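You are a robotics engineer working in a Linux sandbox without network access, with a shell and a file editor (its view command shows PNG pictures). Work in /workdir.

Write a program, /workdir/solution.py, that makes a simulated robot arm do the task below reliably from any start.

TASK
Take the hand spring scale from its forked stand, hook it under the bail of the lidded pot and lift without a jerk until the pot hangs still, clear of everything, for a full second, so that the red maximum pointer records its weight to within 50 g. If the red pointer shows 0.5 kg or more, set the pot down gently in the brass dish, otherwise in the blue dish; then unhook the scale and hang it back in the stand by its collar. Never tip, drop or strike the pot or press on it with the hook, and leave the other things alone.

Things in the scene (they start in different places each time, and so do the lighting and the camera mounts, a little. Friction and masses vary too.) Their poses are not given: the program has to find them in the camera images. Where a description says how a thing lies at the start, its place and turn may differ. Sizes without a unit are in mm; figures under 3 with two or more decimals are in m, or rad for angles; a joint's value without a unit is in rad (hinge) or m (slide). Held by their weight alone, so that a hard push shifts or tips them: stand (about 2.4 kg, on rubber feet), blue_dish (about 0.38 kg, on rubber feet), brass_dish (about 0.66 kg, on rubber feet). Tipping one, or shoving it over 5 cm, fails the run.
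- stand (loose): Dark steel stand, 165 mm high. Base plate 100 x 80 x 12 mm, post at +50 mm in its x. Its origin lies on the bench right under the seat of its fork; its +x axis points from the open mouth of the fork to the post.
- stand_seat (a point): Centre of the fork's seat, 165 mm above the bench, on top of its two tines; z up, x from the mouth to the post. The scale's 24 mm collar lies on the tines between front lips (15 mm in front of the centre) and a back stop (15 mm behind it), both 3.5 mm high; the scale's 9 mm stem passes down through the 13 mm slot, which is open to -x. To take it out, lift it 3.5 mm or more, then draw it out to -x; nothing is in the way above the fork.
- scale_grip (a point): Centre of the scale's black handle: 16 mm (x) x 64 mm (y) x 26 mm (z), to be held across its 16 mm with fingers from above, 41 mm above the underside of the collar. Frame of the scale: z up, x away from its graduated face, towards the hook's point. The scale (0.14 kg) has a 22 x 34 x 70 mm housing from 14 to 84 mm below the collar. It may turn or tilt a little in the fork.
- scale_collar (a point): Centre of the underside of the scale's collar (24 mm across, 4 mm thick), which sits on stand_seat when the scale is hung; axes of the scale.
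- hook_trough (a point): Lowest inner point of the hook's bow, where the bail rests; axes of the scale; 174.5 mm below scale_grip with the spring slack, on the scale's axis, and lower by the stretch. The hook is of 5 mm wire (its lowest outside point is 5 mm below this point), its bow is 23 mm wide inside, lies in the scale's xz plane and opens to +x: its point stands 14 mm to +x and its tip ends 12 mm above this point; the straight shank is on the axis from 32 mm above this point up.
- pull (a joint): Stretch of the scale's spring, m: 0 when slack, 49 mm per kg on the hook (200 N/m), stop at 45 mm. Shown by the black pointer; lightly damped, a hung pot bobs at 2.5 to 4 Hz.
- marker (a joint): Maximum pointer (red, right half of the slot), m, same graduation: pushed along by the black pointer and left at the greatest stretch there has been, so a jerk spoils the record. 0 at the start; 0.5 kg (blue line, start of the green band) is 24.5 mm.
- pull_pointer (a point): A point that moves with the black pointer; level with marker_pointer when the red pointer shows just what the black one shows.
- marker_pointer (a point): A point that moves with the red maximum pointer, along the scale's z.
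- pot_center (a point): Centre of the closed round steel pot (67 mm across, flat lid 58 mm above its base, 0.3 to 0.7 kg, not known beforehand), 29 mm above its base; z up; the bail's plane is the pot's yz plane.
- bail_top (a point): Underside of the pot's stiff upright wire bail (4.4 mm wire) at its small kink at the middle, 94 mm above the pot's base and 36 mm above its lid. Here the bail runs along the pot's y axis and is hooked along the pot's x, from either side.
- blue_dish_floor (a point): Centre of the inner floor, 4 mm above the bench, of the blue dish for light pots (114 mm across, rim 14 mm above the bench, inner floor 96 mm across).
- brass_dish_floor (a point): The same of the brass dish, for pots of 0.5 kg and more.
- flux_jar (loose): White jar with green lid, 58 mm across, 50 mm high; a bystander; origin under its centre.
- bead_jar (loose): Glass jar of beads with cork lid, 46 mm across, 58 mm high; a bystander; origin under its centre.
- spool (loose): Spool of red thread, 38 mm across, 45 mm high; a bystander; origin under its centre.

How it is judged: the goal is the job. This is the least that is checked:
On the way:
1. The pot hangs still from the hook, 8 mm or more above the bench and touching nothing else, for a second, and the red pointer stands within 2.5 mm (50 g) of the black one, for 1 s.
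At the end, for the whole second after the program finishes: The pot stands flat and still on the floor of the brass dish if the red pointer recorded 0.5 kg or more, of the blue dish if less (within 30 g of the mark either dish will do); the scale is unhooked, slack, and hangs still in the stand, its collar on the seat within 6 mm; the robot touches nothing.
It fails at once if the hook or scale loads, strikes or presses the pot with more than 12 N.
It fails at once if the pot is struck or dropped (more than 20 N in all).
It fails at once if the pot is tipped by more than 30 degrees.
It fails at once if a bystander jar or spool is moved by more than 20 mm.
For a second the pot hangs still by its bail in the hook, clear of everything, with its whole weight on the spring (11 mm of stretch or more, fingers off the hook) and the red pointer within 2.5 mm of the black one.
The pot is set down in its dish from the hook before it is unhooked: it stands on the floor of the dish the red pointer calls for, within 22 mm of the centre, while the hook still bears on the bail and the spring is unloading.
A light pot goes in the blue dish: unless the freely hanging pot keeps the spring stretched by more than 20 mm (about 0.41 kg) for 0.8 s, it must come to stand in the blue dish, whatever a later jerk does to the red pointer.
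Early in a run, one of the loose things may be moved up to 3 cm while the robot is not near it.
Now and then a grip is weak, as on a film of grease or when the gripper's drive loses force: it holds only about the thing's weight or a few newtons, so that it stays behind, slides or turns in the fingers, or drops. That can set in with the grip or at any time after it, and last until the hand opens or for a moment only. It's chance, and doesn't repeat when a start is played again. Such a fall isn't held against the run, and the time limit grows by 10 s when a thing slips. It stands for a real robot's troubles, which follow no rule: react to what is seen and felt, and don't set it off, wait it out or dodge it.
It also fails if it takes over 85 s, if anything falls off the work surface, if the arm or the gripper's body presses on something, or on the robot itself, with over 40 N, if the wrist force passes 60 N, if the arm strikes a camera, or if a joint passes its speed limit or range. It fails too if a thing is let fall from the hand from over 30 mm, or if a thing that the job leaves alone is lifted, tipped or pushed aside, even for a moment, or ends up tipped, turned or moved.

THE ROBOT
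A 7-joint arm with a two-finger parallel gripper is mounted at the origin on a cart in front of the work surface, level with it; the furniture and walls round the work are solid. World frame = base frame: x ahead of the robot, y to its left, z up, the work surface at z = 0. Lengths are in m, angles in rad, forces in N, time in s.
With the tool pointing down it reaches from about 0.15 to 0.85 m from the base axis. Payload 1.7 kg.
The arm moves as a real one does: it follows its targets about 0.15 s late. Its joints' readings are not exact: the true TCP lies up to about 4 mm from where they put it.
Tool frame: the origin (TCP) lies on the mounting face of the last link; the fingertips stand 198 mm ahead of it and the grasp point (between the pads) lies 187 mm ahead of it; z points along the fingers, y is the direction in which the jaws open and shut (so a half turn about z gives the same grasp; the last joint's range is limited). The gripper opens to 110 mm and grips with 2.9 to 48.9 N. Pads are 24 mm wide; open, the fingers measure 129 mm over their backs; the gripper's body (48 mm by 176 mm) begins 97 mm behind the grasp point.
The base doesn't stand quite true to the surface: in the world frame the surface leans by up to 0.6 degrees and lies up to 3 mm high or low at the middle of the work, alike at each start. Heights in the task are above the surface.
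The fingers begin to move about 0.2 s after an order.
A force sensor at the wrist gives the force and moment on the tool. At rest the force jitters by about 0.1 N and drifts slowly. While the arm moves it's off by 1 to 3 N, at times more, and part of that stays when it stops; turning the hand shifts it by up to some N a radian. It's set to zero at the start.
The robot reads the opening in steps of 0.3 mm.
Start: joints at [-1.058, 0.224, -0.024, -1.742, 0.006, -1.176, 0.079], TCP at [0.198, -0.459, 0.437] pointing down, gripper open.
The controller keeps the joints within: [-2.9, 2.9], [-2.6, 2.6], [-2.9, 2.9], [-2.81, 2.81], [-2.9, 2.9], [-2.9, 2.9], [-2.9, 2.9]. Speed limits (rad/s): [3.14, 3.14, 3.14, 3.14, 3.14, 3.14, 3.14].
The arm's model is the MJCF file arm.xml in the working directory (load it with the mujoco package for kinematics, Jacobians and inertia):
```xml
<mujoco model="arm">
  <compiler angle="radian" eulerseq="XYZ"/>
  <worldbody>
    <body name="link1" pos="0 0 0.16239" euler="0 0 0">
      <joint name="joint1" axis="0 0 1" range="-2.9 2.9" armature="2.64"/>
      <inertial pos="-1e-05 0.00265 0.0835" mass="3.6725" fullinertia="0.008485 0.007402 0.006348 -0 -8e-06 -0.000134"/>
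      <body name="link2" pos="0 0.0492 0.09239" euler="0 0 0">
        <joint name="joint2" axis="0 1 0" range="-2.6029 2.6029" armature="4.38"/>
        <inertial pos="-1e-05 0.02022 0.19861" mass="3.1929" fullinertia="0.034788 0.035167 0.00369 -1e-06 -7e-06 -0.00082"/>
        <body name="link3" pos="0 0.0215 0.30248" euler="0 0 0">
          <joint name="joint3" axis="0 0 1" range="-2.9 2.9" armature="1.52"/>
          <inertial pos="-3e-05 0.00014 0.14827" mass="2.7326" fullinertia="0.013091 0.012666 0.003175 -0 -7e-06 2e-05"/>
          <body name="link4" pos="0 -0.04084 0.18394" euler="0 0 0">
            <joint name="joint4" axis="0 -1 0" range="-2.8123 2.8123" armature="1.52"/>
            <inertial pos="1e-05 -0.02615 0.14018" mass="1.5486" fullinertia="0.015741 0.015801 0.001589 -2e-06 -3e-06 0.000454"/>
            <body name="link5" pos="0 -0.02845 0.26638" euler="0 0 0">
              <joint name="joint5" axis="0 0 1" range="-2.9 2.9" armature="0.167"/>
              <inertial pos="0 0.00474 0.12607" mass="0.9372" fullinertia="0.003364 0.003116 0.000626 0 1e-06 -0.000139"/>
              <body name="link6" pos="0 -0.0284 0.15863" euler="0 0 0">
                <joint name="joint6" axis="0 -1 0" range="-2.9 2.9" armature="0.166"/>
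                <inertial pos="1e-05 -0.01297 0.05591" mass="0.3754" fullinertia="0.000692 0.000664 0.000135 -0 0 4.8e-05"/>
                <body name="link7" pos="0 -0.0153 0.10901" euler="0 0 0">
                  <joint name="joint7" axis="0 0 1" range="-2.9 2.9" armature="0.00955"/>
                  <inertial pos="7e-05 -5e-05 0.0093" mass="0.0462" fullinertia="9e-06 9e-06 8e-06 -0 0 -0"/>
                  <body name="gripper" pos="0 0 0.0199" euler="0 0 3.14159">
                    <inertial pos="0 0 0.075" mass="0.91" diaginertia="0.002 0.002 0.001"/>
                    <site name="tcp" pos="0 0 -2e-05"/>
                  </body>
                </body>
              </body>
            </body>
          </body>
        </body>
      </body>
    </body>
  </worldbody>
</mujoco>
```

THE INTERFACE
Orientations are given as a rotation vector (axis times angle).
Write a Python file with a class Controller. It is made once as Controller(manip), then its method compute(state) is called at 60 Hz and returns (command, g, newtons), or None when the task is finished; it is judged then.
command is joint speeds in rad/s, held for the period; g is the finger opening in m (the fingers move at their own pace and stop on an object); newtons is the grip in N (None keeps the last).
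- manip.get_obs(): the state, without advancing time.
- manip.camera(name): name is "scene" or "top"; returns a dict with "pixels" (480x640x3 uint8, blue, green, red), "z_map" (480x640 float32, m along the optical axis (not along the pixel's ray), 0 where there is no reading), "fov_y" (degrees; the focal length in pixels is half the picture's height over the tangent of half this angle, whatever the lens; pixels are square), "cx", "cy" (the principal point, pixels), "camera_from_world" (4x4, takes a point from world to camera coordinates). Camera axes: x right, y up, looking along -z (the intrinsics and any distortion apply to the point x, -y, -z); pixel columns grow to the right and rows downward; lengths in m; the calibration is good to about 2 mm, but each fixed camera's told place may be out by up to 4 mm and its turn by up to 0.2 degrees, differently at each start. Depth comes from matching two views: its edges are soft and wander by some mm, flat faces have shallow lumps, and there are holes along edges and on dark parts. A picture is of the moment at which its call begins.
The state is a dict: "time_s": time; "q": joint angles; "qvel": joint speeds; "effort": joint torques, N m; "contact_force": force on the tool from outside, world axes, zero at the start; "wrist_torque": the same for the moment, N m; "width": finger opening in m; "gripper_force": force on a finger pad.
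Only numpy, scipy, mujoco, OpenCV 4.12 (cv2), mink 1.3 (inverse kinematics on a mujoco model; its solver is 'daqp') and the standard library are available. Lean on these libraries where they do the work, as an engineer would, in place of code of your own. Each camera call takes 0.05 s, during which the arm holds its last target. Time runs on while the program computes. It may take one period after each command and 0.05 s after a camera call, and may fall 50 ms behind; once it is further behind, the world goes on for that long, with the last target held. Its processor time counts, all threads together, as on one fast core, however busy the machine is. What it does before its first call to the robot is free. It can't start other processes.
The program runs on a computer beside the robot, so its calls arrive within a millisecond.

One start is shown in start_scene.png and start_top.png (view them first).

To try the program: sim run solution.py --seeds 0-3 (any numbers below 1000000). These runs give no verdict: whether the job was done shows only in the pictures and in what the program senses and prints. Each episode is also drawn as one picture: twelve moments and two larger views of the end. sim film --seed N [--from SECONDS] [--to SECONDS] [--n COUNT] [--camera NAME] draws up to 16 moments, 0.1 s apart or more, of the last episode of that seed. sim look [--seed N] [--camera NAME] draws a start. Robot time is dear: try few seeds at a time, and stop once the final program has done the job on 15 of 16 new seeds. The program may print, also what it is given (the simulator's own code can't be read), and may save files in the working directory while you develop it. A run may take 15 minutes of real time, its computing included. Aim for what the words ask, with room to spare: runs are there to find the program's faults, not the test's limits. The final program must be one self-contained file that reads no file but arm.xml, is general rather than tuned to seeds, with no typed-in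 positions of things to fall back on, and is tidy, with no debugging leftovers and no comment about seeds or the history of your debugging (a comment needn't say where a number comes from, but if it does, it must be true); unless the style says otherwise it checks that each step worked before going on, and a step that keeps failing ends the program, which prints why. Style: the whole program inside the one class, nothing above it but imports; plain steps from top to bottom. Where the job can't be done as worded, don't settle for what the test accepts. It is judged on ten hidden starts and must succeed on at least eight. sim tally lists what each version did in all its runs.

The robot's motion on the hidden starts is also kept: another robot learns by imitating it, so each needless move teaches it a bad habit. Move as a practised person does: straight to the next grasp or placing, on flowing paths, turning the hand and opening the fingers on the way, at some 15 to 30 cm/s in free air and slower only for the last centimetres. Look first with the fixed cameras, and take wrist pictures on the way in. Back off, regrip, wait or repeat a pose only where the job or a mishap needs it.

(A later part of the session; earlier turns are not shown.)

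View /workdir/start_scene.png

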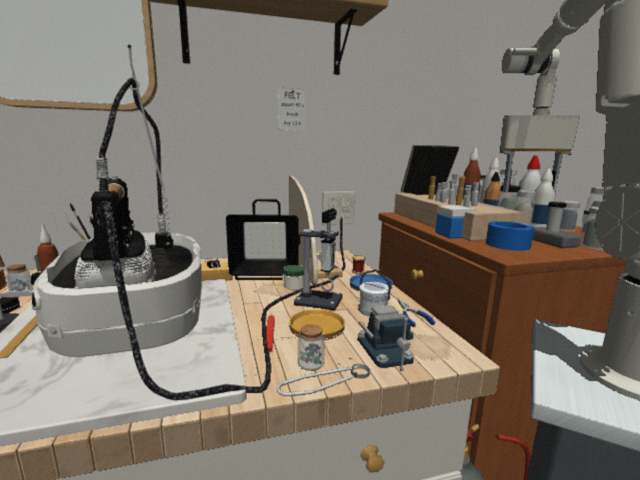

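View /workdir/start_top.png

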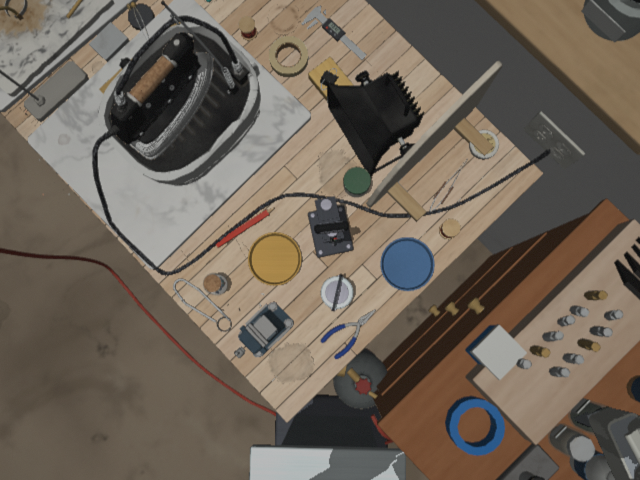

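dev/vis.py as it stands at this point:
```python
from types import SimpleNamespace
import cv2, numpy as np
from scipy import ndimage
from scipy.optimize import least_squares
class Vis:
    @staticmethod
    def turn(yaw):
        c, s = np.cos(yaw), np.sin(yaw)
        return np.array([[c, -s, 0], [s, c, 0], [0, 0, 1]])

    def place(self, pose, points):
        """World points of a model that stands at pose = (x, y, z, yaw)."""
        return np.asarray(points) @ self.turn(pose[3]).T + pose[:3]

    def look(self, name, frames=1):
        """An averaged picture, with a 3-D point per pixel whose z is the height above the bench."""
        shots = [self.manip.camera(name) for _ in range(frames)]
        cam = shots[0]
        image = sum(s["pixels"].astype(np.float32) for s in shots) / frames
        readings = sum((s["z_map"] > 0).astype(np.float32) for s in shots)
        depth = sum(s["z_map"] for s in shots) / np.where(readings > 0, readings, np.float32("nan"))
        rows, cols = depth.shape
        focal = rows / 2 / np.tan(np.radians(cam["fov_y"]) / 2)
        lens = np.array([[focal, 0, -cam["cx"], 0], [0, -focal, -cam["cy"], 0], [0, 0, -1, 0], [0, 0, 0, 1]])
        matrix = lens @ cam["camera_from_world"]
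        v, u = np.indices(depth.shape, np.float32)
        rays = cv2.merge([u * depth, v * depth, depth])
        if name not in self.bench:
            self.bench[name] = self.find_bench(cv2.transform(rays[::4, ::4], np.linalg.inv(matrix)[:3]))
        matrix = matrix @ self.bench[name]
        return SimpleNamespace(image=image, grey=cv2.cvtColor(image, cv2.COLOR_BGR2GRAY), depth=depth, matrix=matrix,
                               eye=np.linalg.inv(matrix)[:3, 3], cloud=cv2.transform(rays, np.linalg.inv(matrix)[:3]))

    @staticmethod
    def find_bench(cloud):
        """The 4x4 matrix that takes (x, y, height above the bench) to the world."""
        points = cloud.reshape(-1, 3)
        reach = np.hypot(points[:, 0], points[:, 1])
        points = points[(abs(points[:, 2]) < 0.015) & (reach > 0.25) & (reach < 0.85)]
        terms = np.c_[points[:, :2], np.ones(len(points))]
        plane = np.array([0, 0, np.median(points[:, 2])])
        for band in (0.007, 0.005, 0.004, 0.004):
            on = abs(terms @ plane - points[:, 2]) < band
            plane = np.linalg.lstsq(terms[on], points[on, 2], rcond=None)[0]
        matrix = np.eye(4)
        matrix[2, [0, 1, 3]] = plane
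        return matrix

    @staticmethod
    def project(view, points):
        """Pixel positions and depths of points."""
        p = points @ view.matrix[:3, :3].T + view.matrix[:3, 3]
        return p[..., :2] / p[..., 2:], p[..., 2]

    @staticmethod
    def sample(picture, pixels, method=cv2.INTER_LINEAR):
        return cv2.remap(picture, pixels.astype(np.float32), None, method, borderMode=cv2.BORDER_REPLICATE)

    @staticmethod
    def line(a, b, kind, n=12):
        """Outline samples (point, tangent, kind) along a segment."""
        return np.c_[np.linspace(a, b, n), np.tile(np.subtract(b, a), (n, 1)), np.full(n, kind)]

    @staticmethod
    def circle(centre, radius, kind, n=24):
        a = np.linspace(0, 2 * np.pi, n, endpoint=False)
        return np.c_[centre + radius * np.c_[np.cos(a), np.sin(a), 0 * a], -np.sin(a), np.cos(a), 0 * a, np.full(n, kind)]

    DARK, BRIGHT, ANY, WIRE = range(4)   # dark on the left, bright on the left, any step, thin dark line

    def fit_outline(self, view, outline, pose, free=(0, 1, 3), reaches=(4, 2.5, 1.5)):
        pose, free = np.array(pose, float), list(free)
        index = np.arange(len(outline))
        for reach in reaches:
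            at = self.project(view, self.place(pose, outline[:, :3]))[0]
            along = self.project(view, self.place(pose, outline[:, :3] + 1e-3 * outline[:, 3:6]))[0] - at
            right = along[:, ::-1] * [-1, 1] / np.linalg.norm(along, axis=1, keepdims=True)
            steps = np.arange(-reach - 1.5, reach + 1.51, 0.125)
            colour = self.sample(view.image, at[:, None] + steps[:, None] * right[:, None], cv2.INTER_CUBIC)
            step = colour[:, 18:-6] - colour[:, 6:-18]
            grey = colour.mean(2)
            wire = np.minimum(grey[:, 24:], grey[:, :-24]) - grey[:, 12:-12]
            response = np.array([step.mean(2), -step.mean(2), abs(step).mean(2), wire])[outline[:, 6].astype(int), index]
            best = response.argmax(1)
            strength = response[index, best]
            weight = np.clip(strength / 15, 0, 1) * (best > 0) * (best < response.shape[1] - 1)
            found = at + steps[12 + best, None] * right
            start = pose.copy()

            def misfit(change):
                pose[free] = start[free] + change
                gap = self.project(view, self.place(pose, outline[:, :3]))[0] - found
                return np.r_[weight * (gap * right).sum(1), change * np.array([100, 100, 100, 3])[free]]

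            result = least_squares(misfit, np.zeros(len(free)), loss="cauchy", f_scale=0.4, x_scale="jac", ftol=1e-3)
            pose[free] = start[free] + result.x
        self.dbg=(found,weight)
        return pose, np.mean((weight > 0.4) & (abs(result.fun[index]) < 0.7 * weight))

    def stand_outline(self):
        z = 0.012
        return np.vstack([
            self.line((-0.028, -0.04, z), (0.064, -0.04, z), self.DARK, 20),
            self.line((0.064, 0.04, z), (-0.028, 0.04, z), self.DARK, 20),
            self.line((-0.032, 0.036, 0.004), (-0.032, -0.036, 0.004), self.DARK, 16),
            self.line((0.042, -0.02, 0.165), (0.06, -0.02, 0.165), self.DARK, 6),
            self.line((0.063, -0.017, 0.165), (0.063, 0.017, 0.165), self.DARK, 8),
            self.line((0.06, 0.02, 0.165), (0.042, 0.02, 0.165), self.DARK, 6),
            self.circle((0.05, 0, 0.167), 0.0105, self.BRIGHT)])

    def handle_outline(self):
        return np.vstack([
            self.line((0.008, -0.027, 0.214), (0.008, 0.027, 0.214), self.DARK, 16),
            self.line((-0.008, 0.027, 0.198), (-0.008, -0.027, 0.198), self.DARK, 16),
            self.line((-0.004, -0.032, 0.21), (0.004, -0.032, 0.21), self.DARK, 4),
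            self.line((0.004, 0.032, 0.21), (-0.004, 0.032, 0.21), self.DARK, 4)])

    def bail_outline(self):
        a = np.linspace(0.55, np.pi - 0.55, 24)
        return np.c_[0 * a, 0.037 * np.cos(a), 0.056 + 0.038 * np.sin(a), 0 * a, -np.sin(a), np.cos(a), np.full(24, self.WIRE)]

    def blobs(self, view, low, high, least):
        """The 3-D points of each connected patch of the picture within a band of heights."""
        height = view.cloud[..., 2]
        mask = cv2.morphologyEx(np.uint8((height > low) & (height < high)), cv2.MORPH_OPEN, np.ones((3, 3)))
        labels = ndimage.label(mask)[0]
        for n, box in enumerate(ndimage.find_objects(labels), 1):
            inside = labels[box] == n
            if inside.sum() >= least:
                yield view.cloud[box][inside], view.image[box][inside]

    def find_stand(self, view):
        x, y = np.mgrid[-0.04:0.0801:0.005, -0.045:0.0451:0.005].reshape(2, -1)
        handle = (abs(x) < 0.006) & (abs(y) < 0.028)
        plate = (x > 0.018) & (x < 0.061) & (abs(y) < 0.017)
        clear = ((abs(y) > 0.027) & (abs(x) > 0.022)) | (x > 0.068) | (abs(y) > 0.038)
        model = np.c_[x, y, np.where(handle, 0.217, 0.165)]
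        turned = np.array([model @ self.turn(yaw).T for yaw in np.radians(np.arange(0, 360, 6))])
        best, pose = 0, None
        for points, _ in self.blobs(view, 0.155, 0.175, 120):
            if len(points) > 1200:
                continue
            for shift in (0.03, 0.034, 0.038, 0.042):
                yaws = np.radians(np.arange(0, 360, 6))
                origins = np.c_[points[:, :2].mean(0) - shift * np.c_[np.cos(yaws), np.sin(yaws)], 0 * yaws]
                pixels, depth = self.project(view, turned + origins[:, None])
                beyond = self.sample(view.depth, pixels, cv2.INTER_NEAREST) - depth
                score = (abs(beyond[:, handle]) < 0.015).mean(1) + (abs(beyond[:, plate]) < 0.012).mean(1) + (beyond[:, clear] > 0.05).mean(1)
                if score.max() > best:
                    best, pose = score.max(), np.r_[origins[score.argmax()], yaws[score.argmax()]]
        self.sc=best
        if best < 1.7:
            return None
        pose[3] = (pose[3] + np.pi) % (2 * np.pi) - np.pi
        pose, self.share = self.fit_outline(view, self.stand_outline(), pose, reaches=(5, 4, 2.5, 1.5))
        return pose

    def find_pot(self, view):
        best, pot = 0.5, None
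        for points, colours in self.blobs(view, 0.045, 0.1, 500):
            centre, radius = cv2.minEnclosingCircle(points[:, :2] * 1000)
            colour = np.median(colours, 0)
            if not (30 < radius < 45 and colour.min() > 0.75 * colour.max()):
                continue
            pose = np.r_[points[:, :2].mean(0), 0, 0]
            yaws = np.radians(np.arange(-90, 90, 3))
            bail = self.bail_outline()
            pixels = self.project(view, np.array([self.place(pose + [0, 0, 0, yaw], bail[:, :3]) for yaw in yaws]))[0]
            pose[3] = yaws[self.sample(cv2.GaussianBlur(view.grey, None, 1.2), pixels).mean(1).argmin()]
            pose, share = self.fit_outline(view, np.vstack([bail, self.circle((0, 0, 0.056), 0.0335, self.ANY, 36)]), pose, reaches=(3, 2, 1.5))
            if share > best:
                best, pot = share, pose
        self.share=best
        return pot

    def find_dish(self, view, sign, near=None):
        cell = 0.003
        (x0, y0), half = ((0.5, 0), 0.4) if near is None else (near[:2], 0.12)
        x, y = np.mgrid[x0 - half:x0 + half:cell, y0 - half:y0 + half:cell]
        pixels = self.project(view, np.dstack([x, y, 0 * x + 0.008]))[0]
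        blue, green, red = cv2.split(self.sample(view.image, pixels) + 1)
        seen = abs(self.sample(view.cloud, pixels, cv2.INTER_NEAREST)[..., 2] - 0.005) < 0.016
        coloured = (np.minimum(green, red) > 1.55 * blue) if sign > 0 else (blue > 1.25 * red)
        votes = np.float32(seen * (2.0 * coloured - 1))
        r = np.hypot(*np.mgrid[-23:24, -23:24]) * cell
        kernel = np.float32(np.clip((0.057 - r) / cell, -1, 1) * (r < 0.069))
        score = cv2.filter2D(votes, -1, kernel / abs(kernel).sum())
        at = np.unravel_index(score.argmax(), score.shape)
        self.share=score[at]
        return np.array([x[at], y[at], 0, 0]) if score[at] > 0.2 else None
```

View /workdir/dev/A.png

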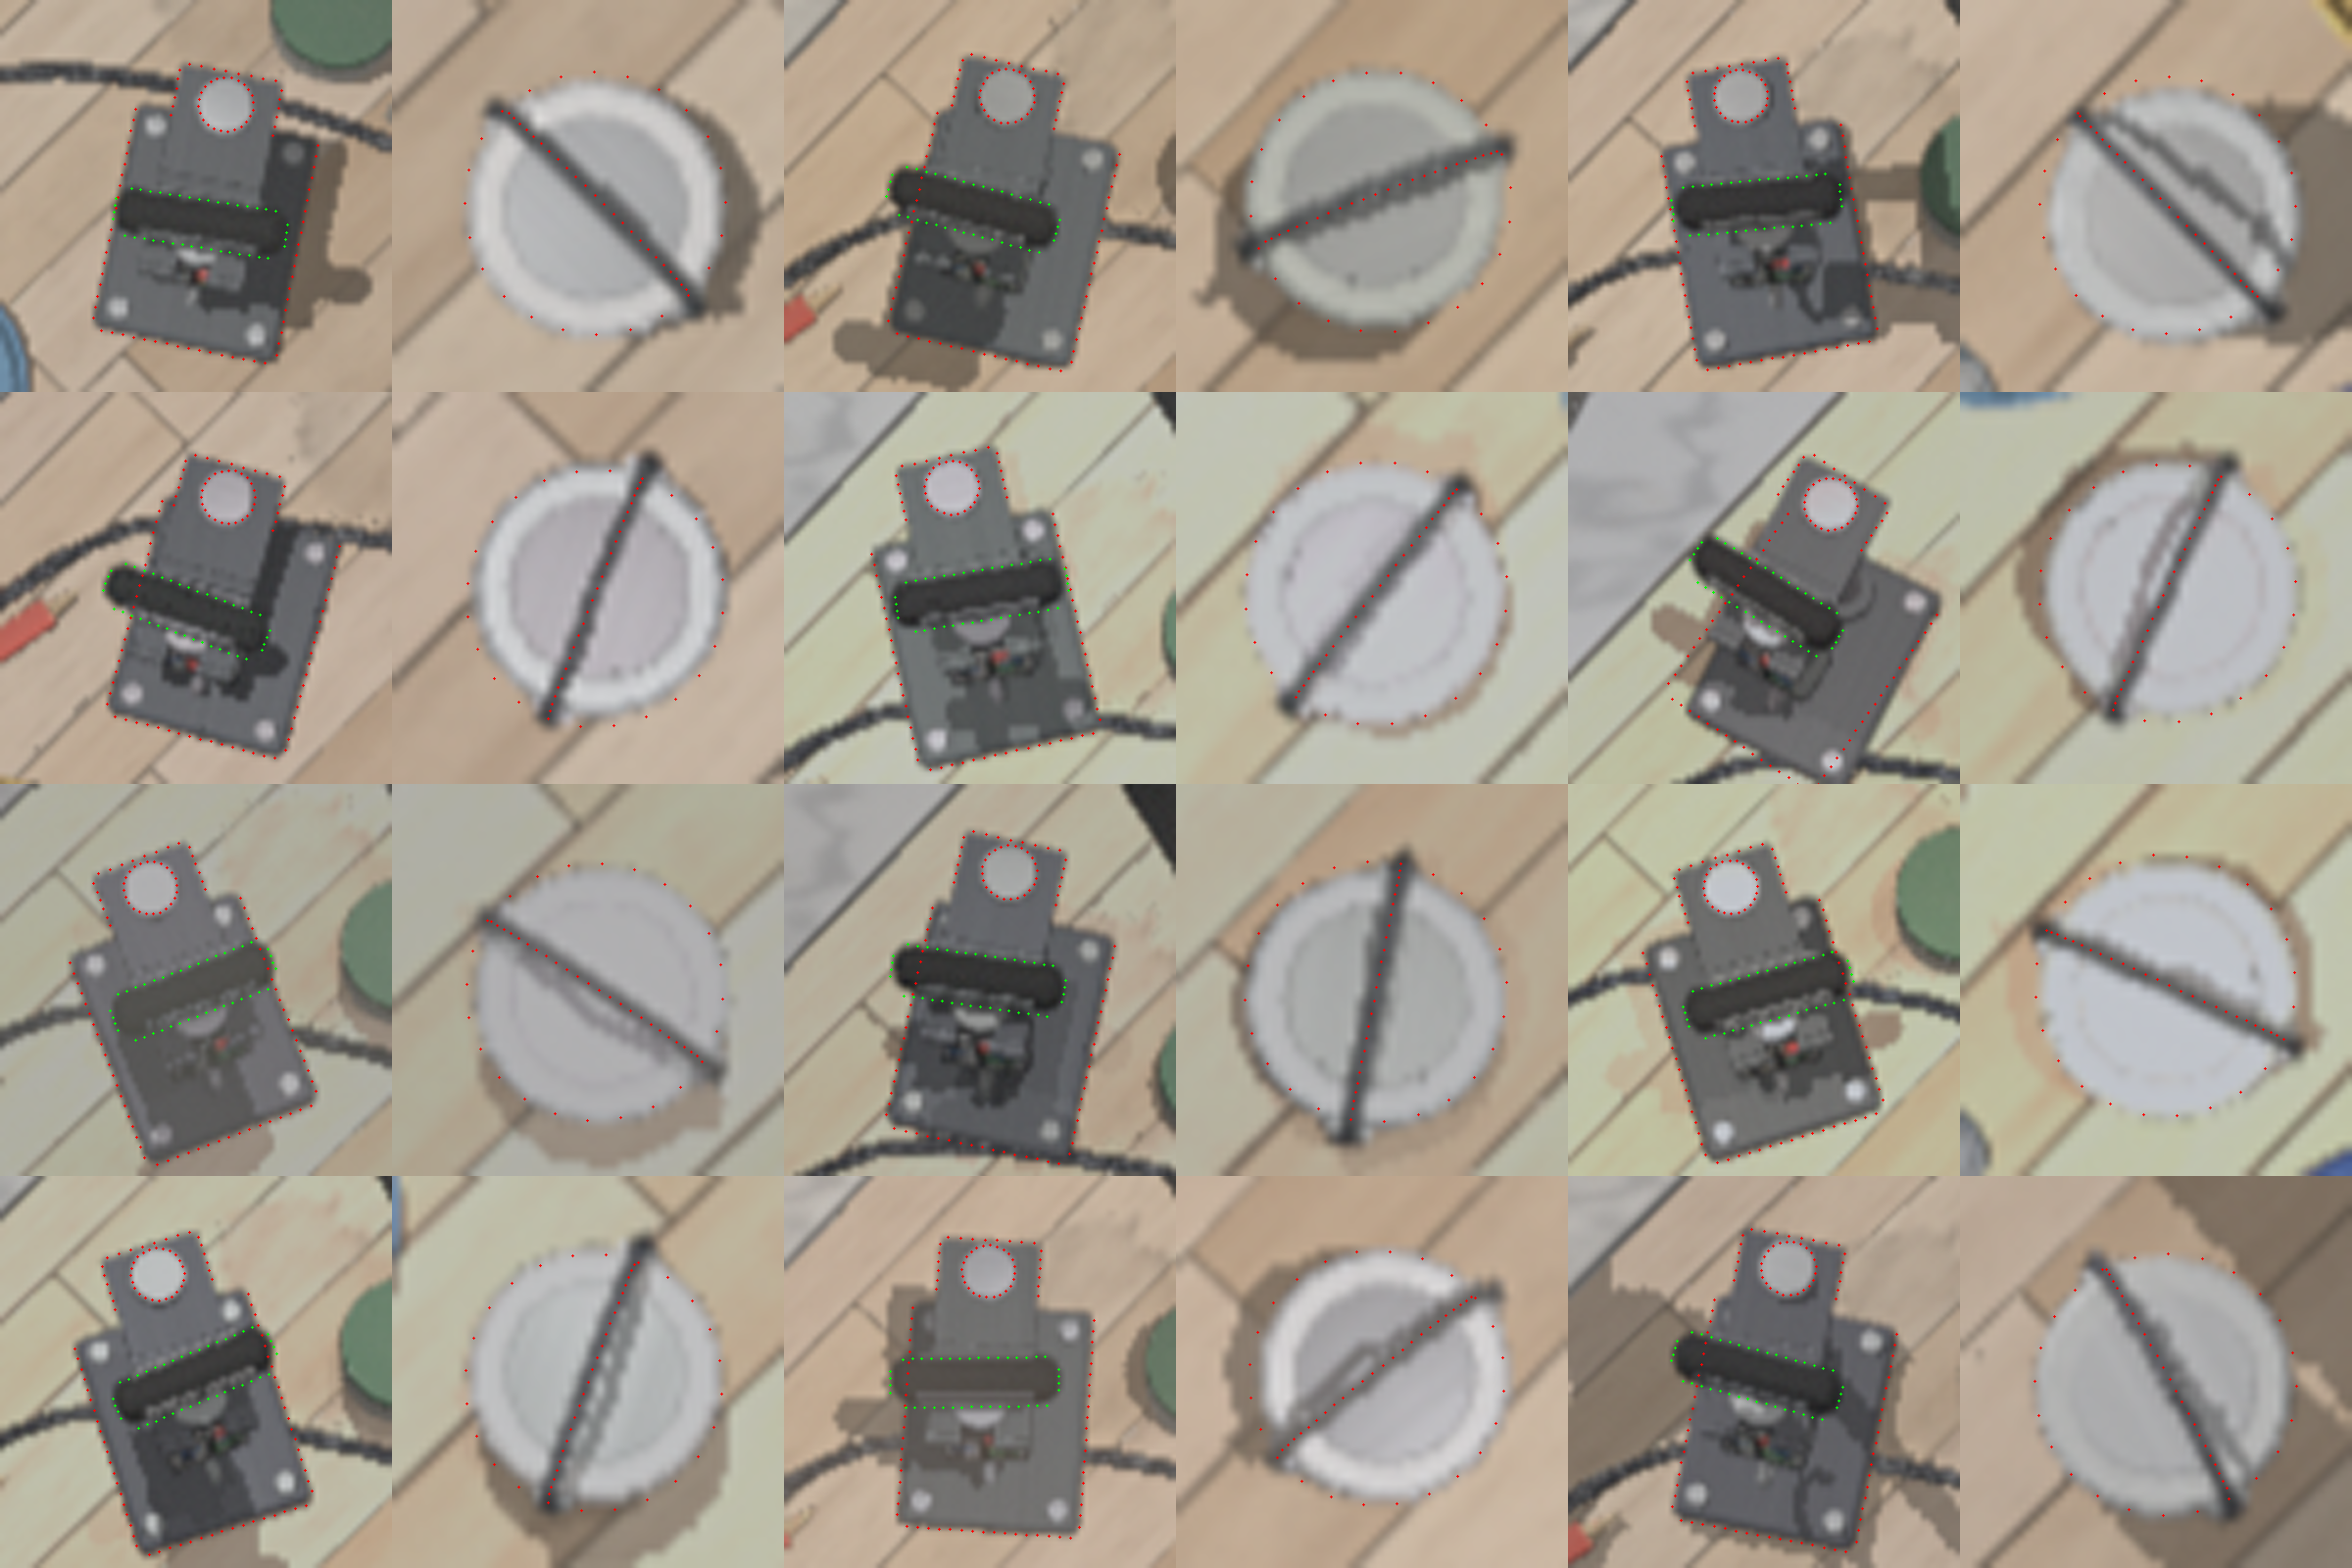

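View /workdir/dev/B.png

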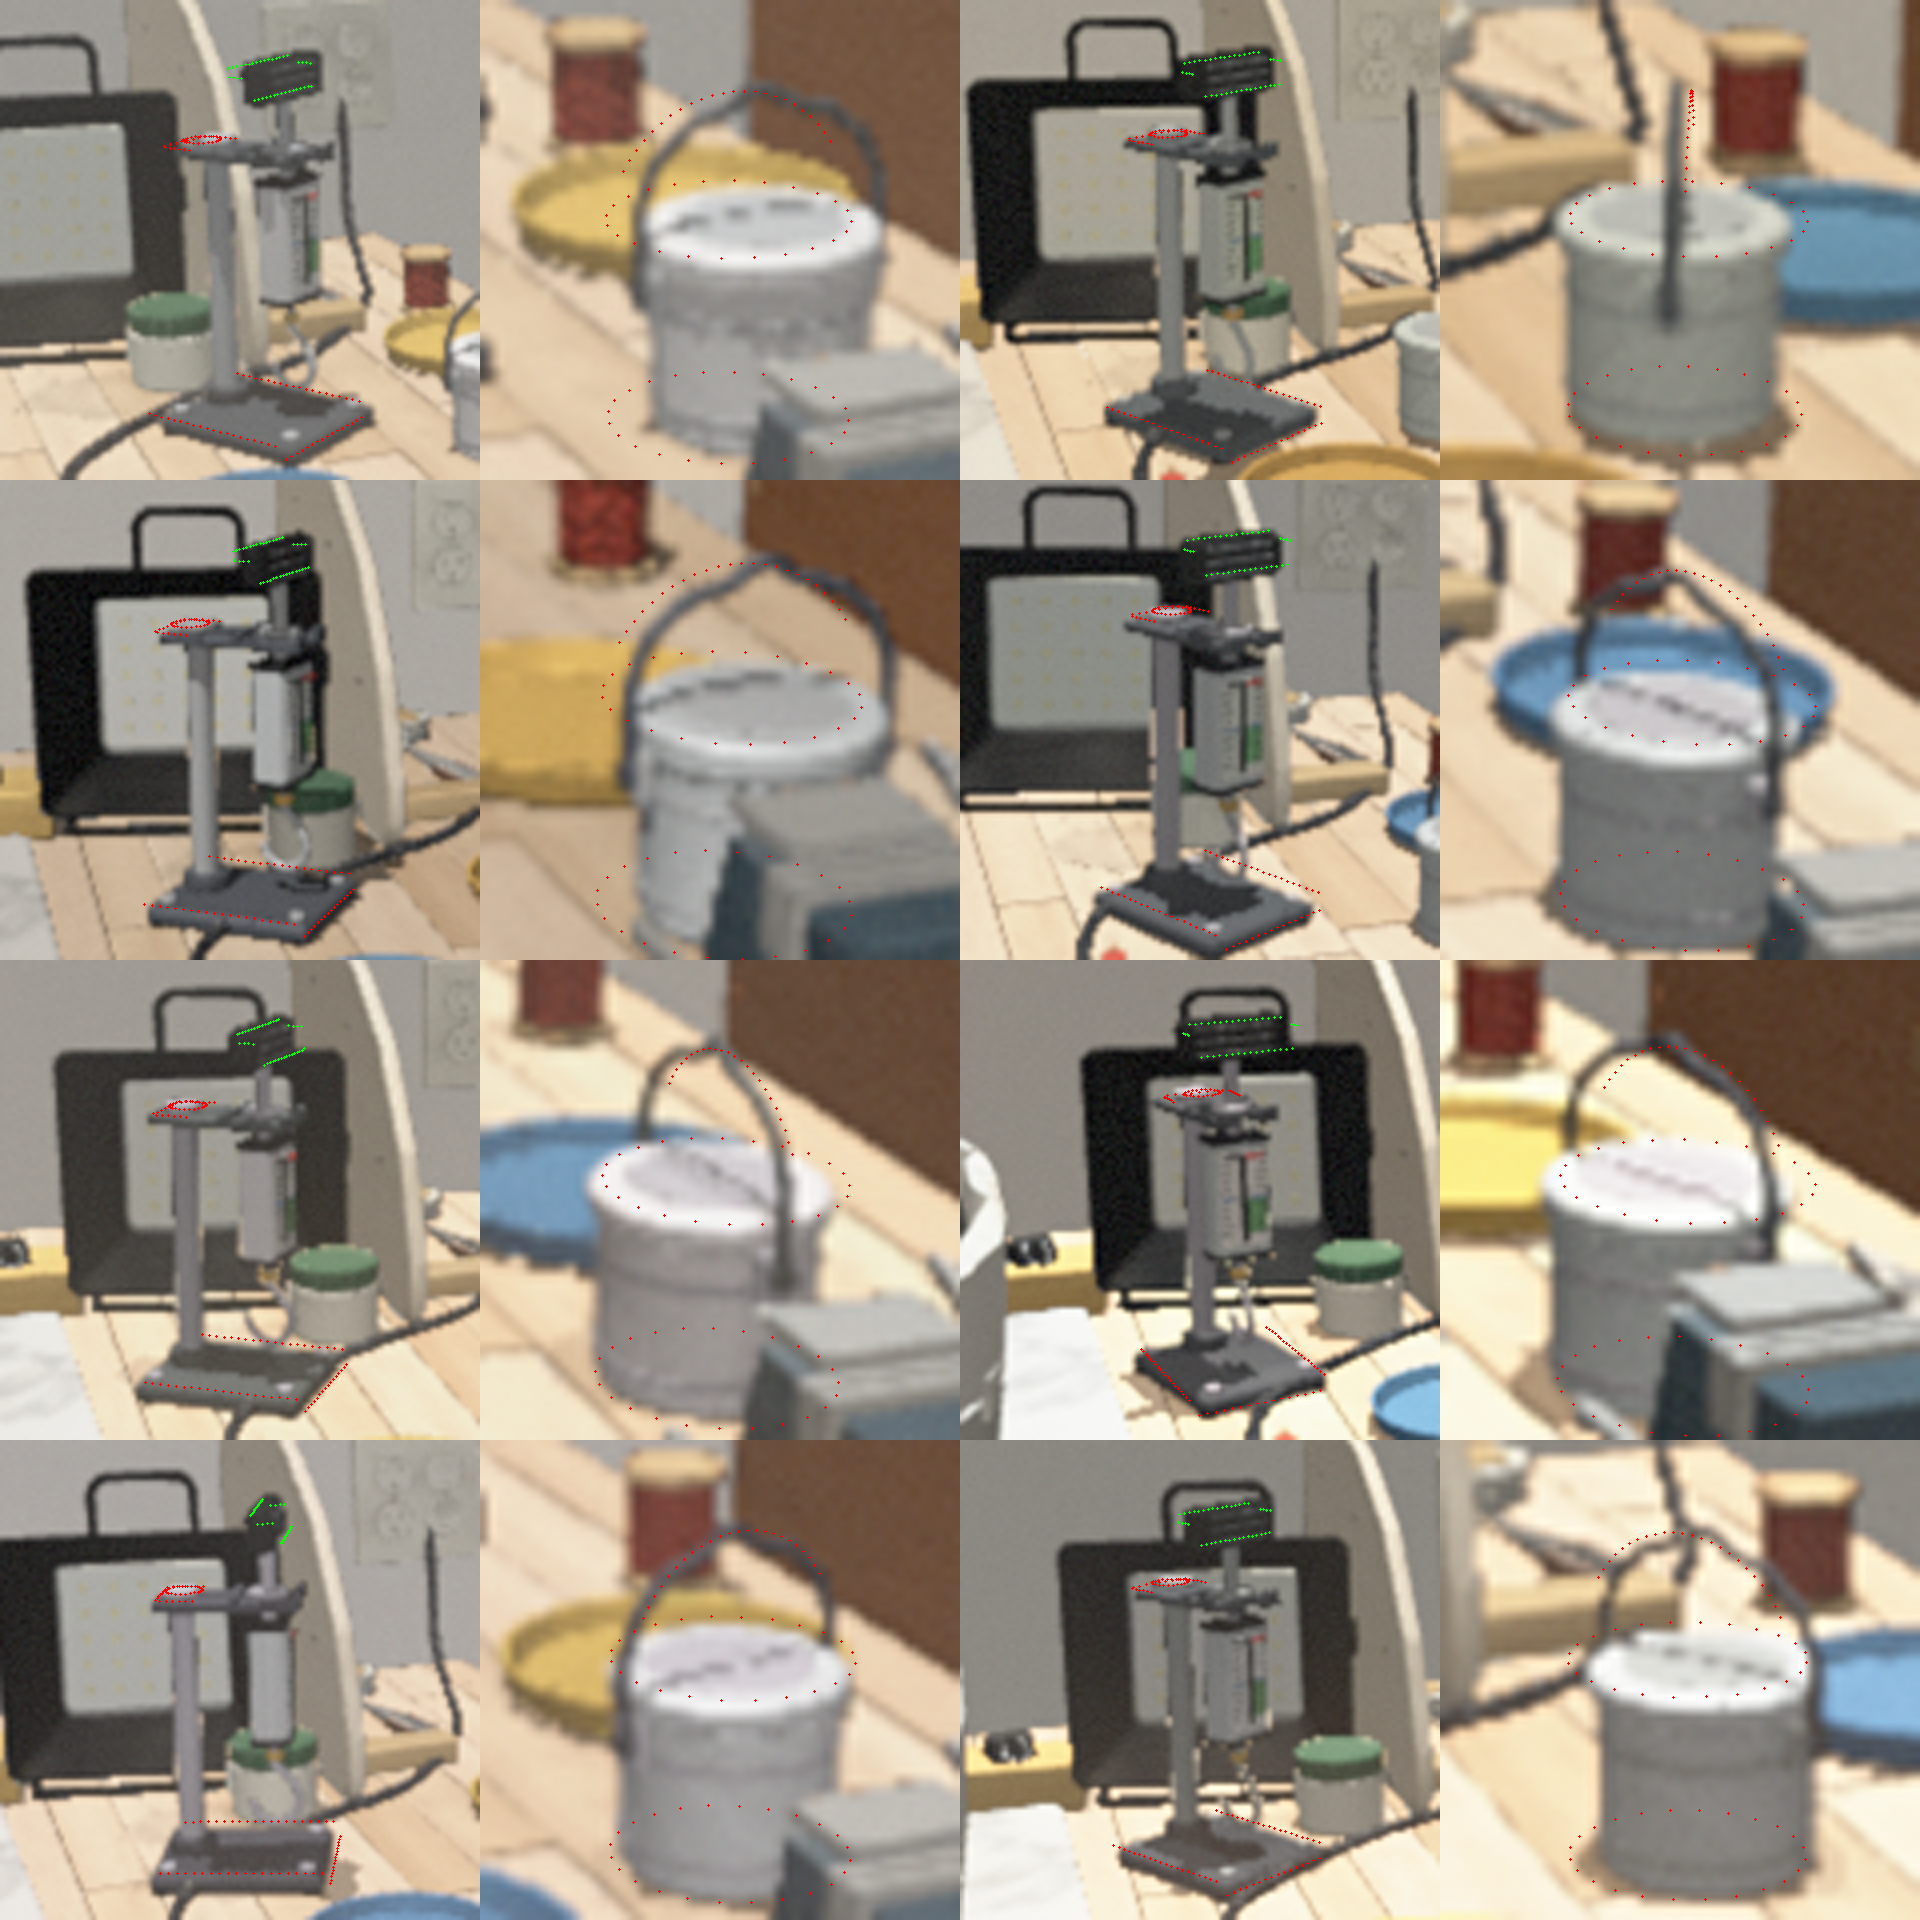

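```bash
cd /workdir/dev; sed -i 's/0.214/0.211/g; s/0\.198/0.211/g; s/0.0335, self.ANY/0.0325, self.ANY/' vis.py
cat > exp_body.py <<'E'
import mujoco, mink, pickle, hashlib
from scipy.interpolate import BSpline
class Controller(Vis):
    def __init__(s, manip):
        s.manip=manip; s.bench={}
        s.model=mujoco.MjModel.from_xml_path('arm.xml'); s.cfg=mink.Configuration(s.model); s.meas=mink.Configuration(s.model)
        s.task=mink.FrameTask('tcp','site',1.,1.); s.post=mink.PostureTask(s.model,[0,0,1e-2,0,0,0,0],gain=.05)
        s.gen=s.run(); s.g=.11; s.N=10; s.log=[]; s.pics=[]; s.marks=[]
    def fk(s,q):
        s.meas.update(q);T=s.meas.get_transform_frame_to_world('tcp','site').as_matrix()
        return np.r_[T[:3,3]+.187*T[:3,2],np.arctan2(T[1,1],T[0,1])]
    def compute(s,st):
        s.st=st
        if not s.log:
            s.cfg.update(st['q']); s.post.set_target(st['q']); s.pose=s.fk(st['q']); print(s.pose)
            s.flip=0 if abs(s.pose[3])<np.pi/2 else np.pi*np.sign(s.pose[3]); s.pose[3]-=s.flip
        try: next(s.gen)
        except StopIteration:
            h=hashlib.md5(np.asarray(s.pics[0][2]['top'][0]['camera_from_world']).tobytes()).hexdigest()[:6]
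            pickle.dump(dict(log=np.array(s.log),pics=s.pics,marks=s.marks),open(f'data/r_{h}.pkl','wb'));print('ID',h);return None
        R=s.turn(s.pose[3]+s.flip)@np.array([[0,1,0],[1,0,0],[0,0,-1.]])
        s.task.set_target(mink.SE3.from_rotation_and_translation(mink.SO3.from_matrix(R),s.pose[:3]+[0,0,.187]))
        v=mink.solve_ik(s.cfg,[s.task,s.post],1/60,'daqp',1e-8); s.cfg.integrate_inplace(v,1/60)
        s.log.append(np.r_[st['time_s'],s.pose,s.fk(st['q']),st['contact_force'],st['wrist_torque'],st['width'],st['gripper_force'],st['q'],s.cfg.q,st['effort']])
        return v,s.g,s.N
    def move(s,pts,T):
        pts=np.array([s.pose,*pts]);k=min(2,len(pts)-1)
        sp=BSpline(np.r_[[0]*k,np.linspace(0,1,len(pts)-k+1),[1]*k],pts,k)
        for u in np.linspace(0,1,int(T*60)):
            s.pose=sp(u**3*(10-15*u+6*u*u)); yield
    def wait(s,T):
        for _ in range(int(T*60)): yield
    def mark(s,n): s.marks.append((n,s.st['time_s']))
    def snap(s,n):
        yield from s.wait(.6)
        s.mark(n); s.pics.append((n,s.fk(s.st['q']),{k:[s.manip.camera(k) for _ in range(3 if k=='scene' else 1)] for k in('top','scene')}))
    def creep(s,dz,v):
        for _ in range(int(abs(dz)/v*60)):
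            s.pose=s.pose+[0,0,np.sign(dz)*v/60,0]; yield
    def run(s):
        v=s.look('top',3);st=s.find_stand(v);hd,_=s.fit_outline(v,s.handle_outline(),st,reaches=(3,2,1.5));pot=s.find_pot(v);dish=s.find_dish(v,1)
        at=lambda p,x,z:np.r_[s.place(p,[x,0,z+.002]),p[3]]
        yield
        s.g=.045
        yield from s.move([s.pose+[0.02,0.02,.09,0],at(hd,0,.33),at(hd,0,.25)],3.5)
        yield from s.snap('above')
        yield from s.move([at(hd,0,.206)],1)
        yield from s.snap('around')
        for g in np.linspace(.045,.01,60): s.g=g; yield
        s.g=0
        yield from s.wait(.5); s.N=40
        yield from s.snap('gripped')
        home=s.pose.copy();home[2]=0;home[3]=st[3]
        yield from s.move([at(home,0,.213)],.7)
        yield from s.wait(.5);s.mark('lifted')
        yield from s.move([at(home,-.055,.213)],1.2)
        yield from s.snap('out')
        yield from s.move([at(home,-.055,.31),at(pot,-.035,.31),at(pot,-.035,.31),at(pot,-.035,.2505)],2.5)
        yield from s.snap('prehook')
        yield from s.move([at(pot,0,.2505)],1.2)
        yield from s.snap('in')
        yield from s.creep(.075,.012)
        s.mark('top')
        yield from s.wait(2.5)
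        yield from s.snap('hang')
        dish[3]=pot[3]
        yield from s.move([at(dish,0,.3255)],2)
        yield from s.snap('over')
        yield from s.creep(-.071,.015)
        yield from s.snap('down')
        yield from s.move([at(dish,-.035,.2545)],1)
        yield from s.move([at(dish,-.035,.32),at(dish,-.035,.32),at(home,-.055,.32),at(home,-.055,.213)],2.5)
        yield from s.snap('mouth')
        yield from s.move([at(home,0,.213)],1.5)
        s.mark('seat')
        yield from s.move([at(home,0,.206)],1)
        s.g=.045
        yield from s.wait(.7)
        yield from s.move([at(home,0,.27)],1)
        yield from s.snap('end')
E
cat vis.py exp_body.py > ../exp.py
cat > run.sh <<'E'
#!/bin/bash
cd /workdir; sim run $1 --seeds $2 $3 | tee /tmp/o.txt; python3 - <<'P'
import re,os
for b in re.split(r'(?m)^seed ',open('/tmp/o.txt').read())[1:]:
    m=re.search(r'ID (\w+)',b)
    if m: os.rename(f'data/r_{m[1]}.pkl',f"data/r{b.split(':')[0]}.pkl")
P
E
chmod +x run.sh; time ./run.sh exp.py 3; python3 -c "import matplotlib"; ls ../pics
```

```text
seed 3: stopped at 44.25 s: the program stopped with an error, or used up its computing time (44.25 s)
  peaks (forces smoothed over 0.04 s; joint_speed as a share of its limit): {'wrist_N': 8.3, 'joint_speed': 0.93}
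  printed:
    Traceback (most recent call last):
      File "/workdir/exp.py", line 207, in compute
        try: next(s.gen)
             ~~~~^^^^^^^
    StopIteration
    
    During handling of the above exception, another exception occurred:
    
    Traceback (most recent call last):
      File "/workdir/exp.py", line 210, in compute
        pickle.dump(dict(log=np.array(s.log),pics=s.pics,marks=s.marks),open(f'data/r_{h}.pkl','wb'));print('ID',h);return None
        ~~~~~~~~~~~^^^^^^^^^^^^^^^^^^^^^^^^^^^^^^^^^^^^^^^^^^^^^^^^^^^^^^^^^^^^^^^^^^^^^^^^^^^^^^^^^^
    OSError: [Errno 27] File too large
    [ 0.1983008  -0.45893232  0.24993533 -2.73380662]
seed 3 drawn, picture: /workdir/pics/film_13_3.png
1 run
film_13_3.png
look_1.png

real	0m58.733s
user	0m0.043s
sys	0m0.017s
Traceback (most recent call last):
  File "<string>", line 1, in <module>
    import matplotlib
ModuleNotFoundError: No module named 'matplotlib'
```

View /workdir/pics/film_13_3.png

```bash
cd /workdir; ls -la data; df -h . | tail -1
```

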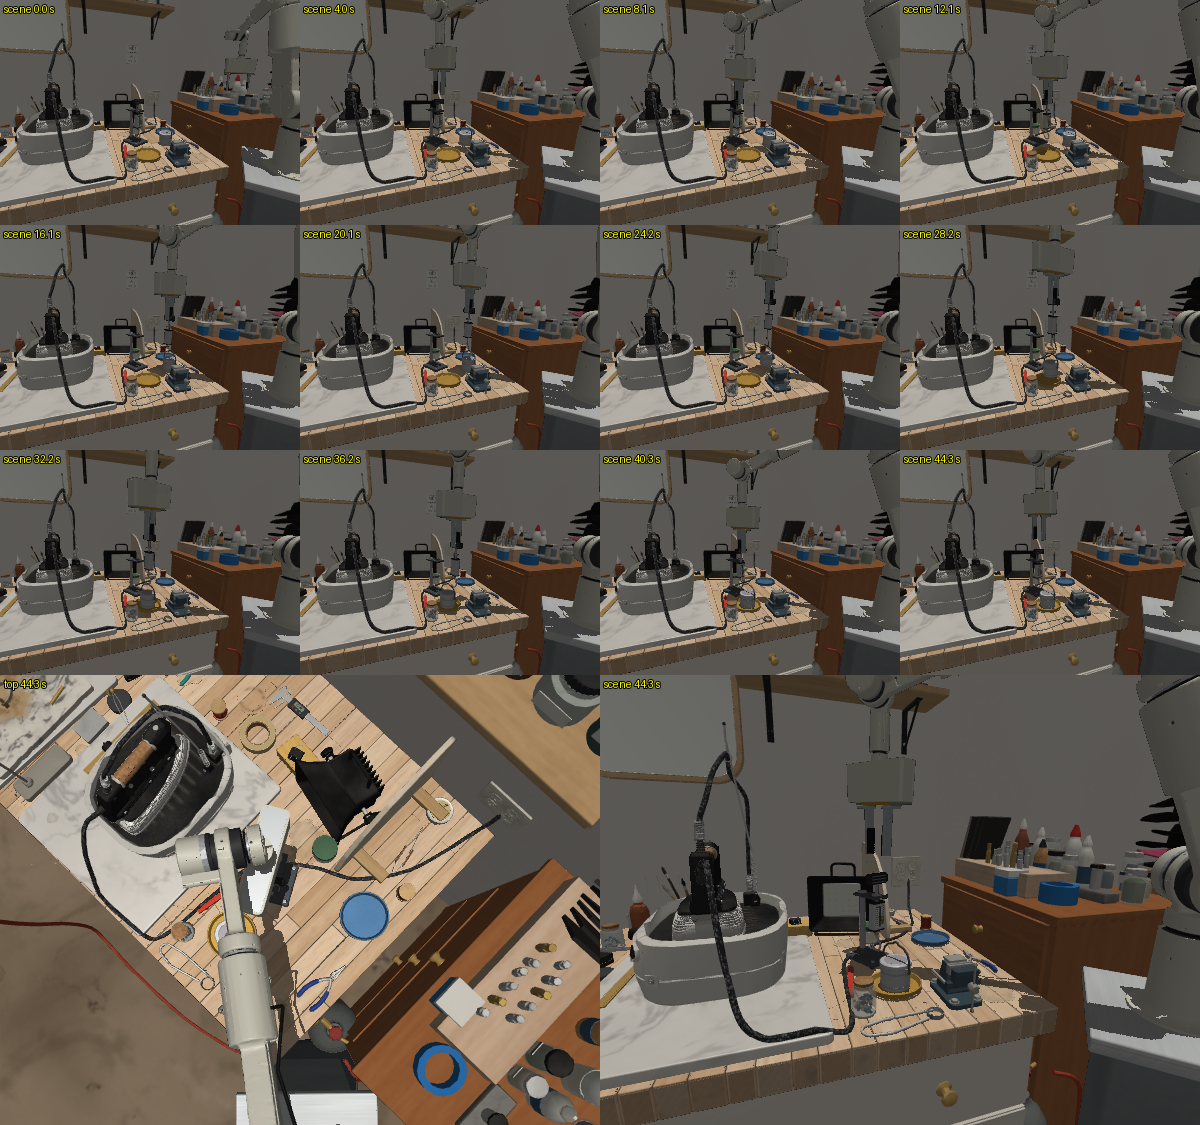

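```text
total 216792
drwxr-xr-x 2 agent agent     4096 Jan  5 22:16 .
drwxr-xr-x 5 agent agent     4096 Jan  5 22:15 ..
-rw-r--r-- 1 agent agent 67108864 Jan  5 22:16 r_a91ec8.pkl
-rw-r--r-- 1 agent agent 12904925 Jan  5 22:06 s0.pkl
-rw-r--r-- 1 agent agent 12904925 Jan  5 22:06 s1.pkl
-rw-r--r-- 1 agent agent 12904925 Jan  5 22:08 s10.pkl
-rw-r--r-- 1 agent agent 12904925 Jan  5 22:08 s11.pkl
-rw-r--r-- 1 agent agent 12904925 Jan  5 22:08 s2.pkl
-rw-r--r-- 1 agent agent 12904925 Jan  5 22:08 s3.pkl
-rw-r--r-- 1 agent agent 12904925 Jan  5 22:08 s4.pkl
-rw-r--r-- 1 agent agent 12904925 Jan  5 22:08 s5.pkl
-rw-r--r-- 1 agent agent 12904925 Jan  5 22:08 s6.pkl
-rw-r--r-- 1 agent agent 12904925 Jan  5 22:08 s7.pkl
-rw-r--r-- 1 agent agent 12904925 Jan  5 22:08 s8.pkl
-rw-r--r-- 1 agent agent 12904925 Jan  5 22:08 s9.pkl
/dev/vda        252G  2.3G   79G   3% /
```

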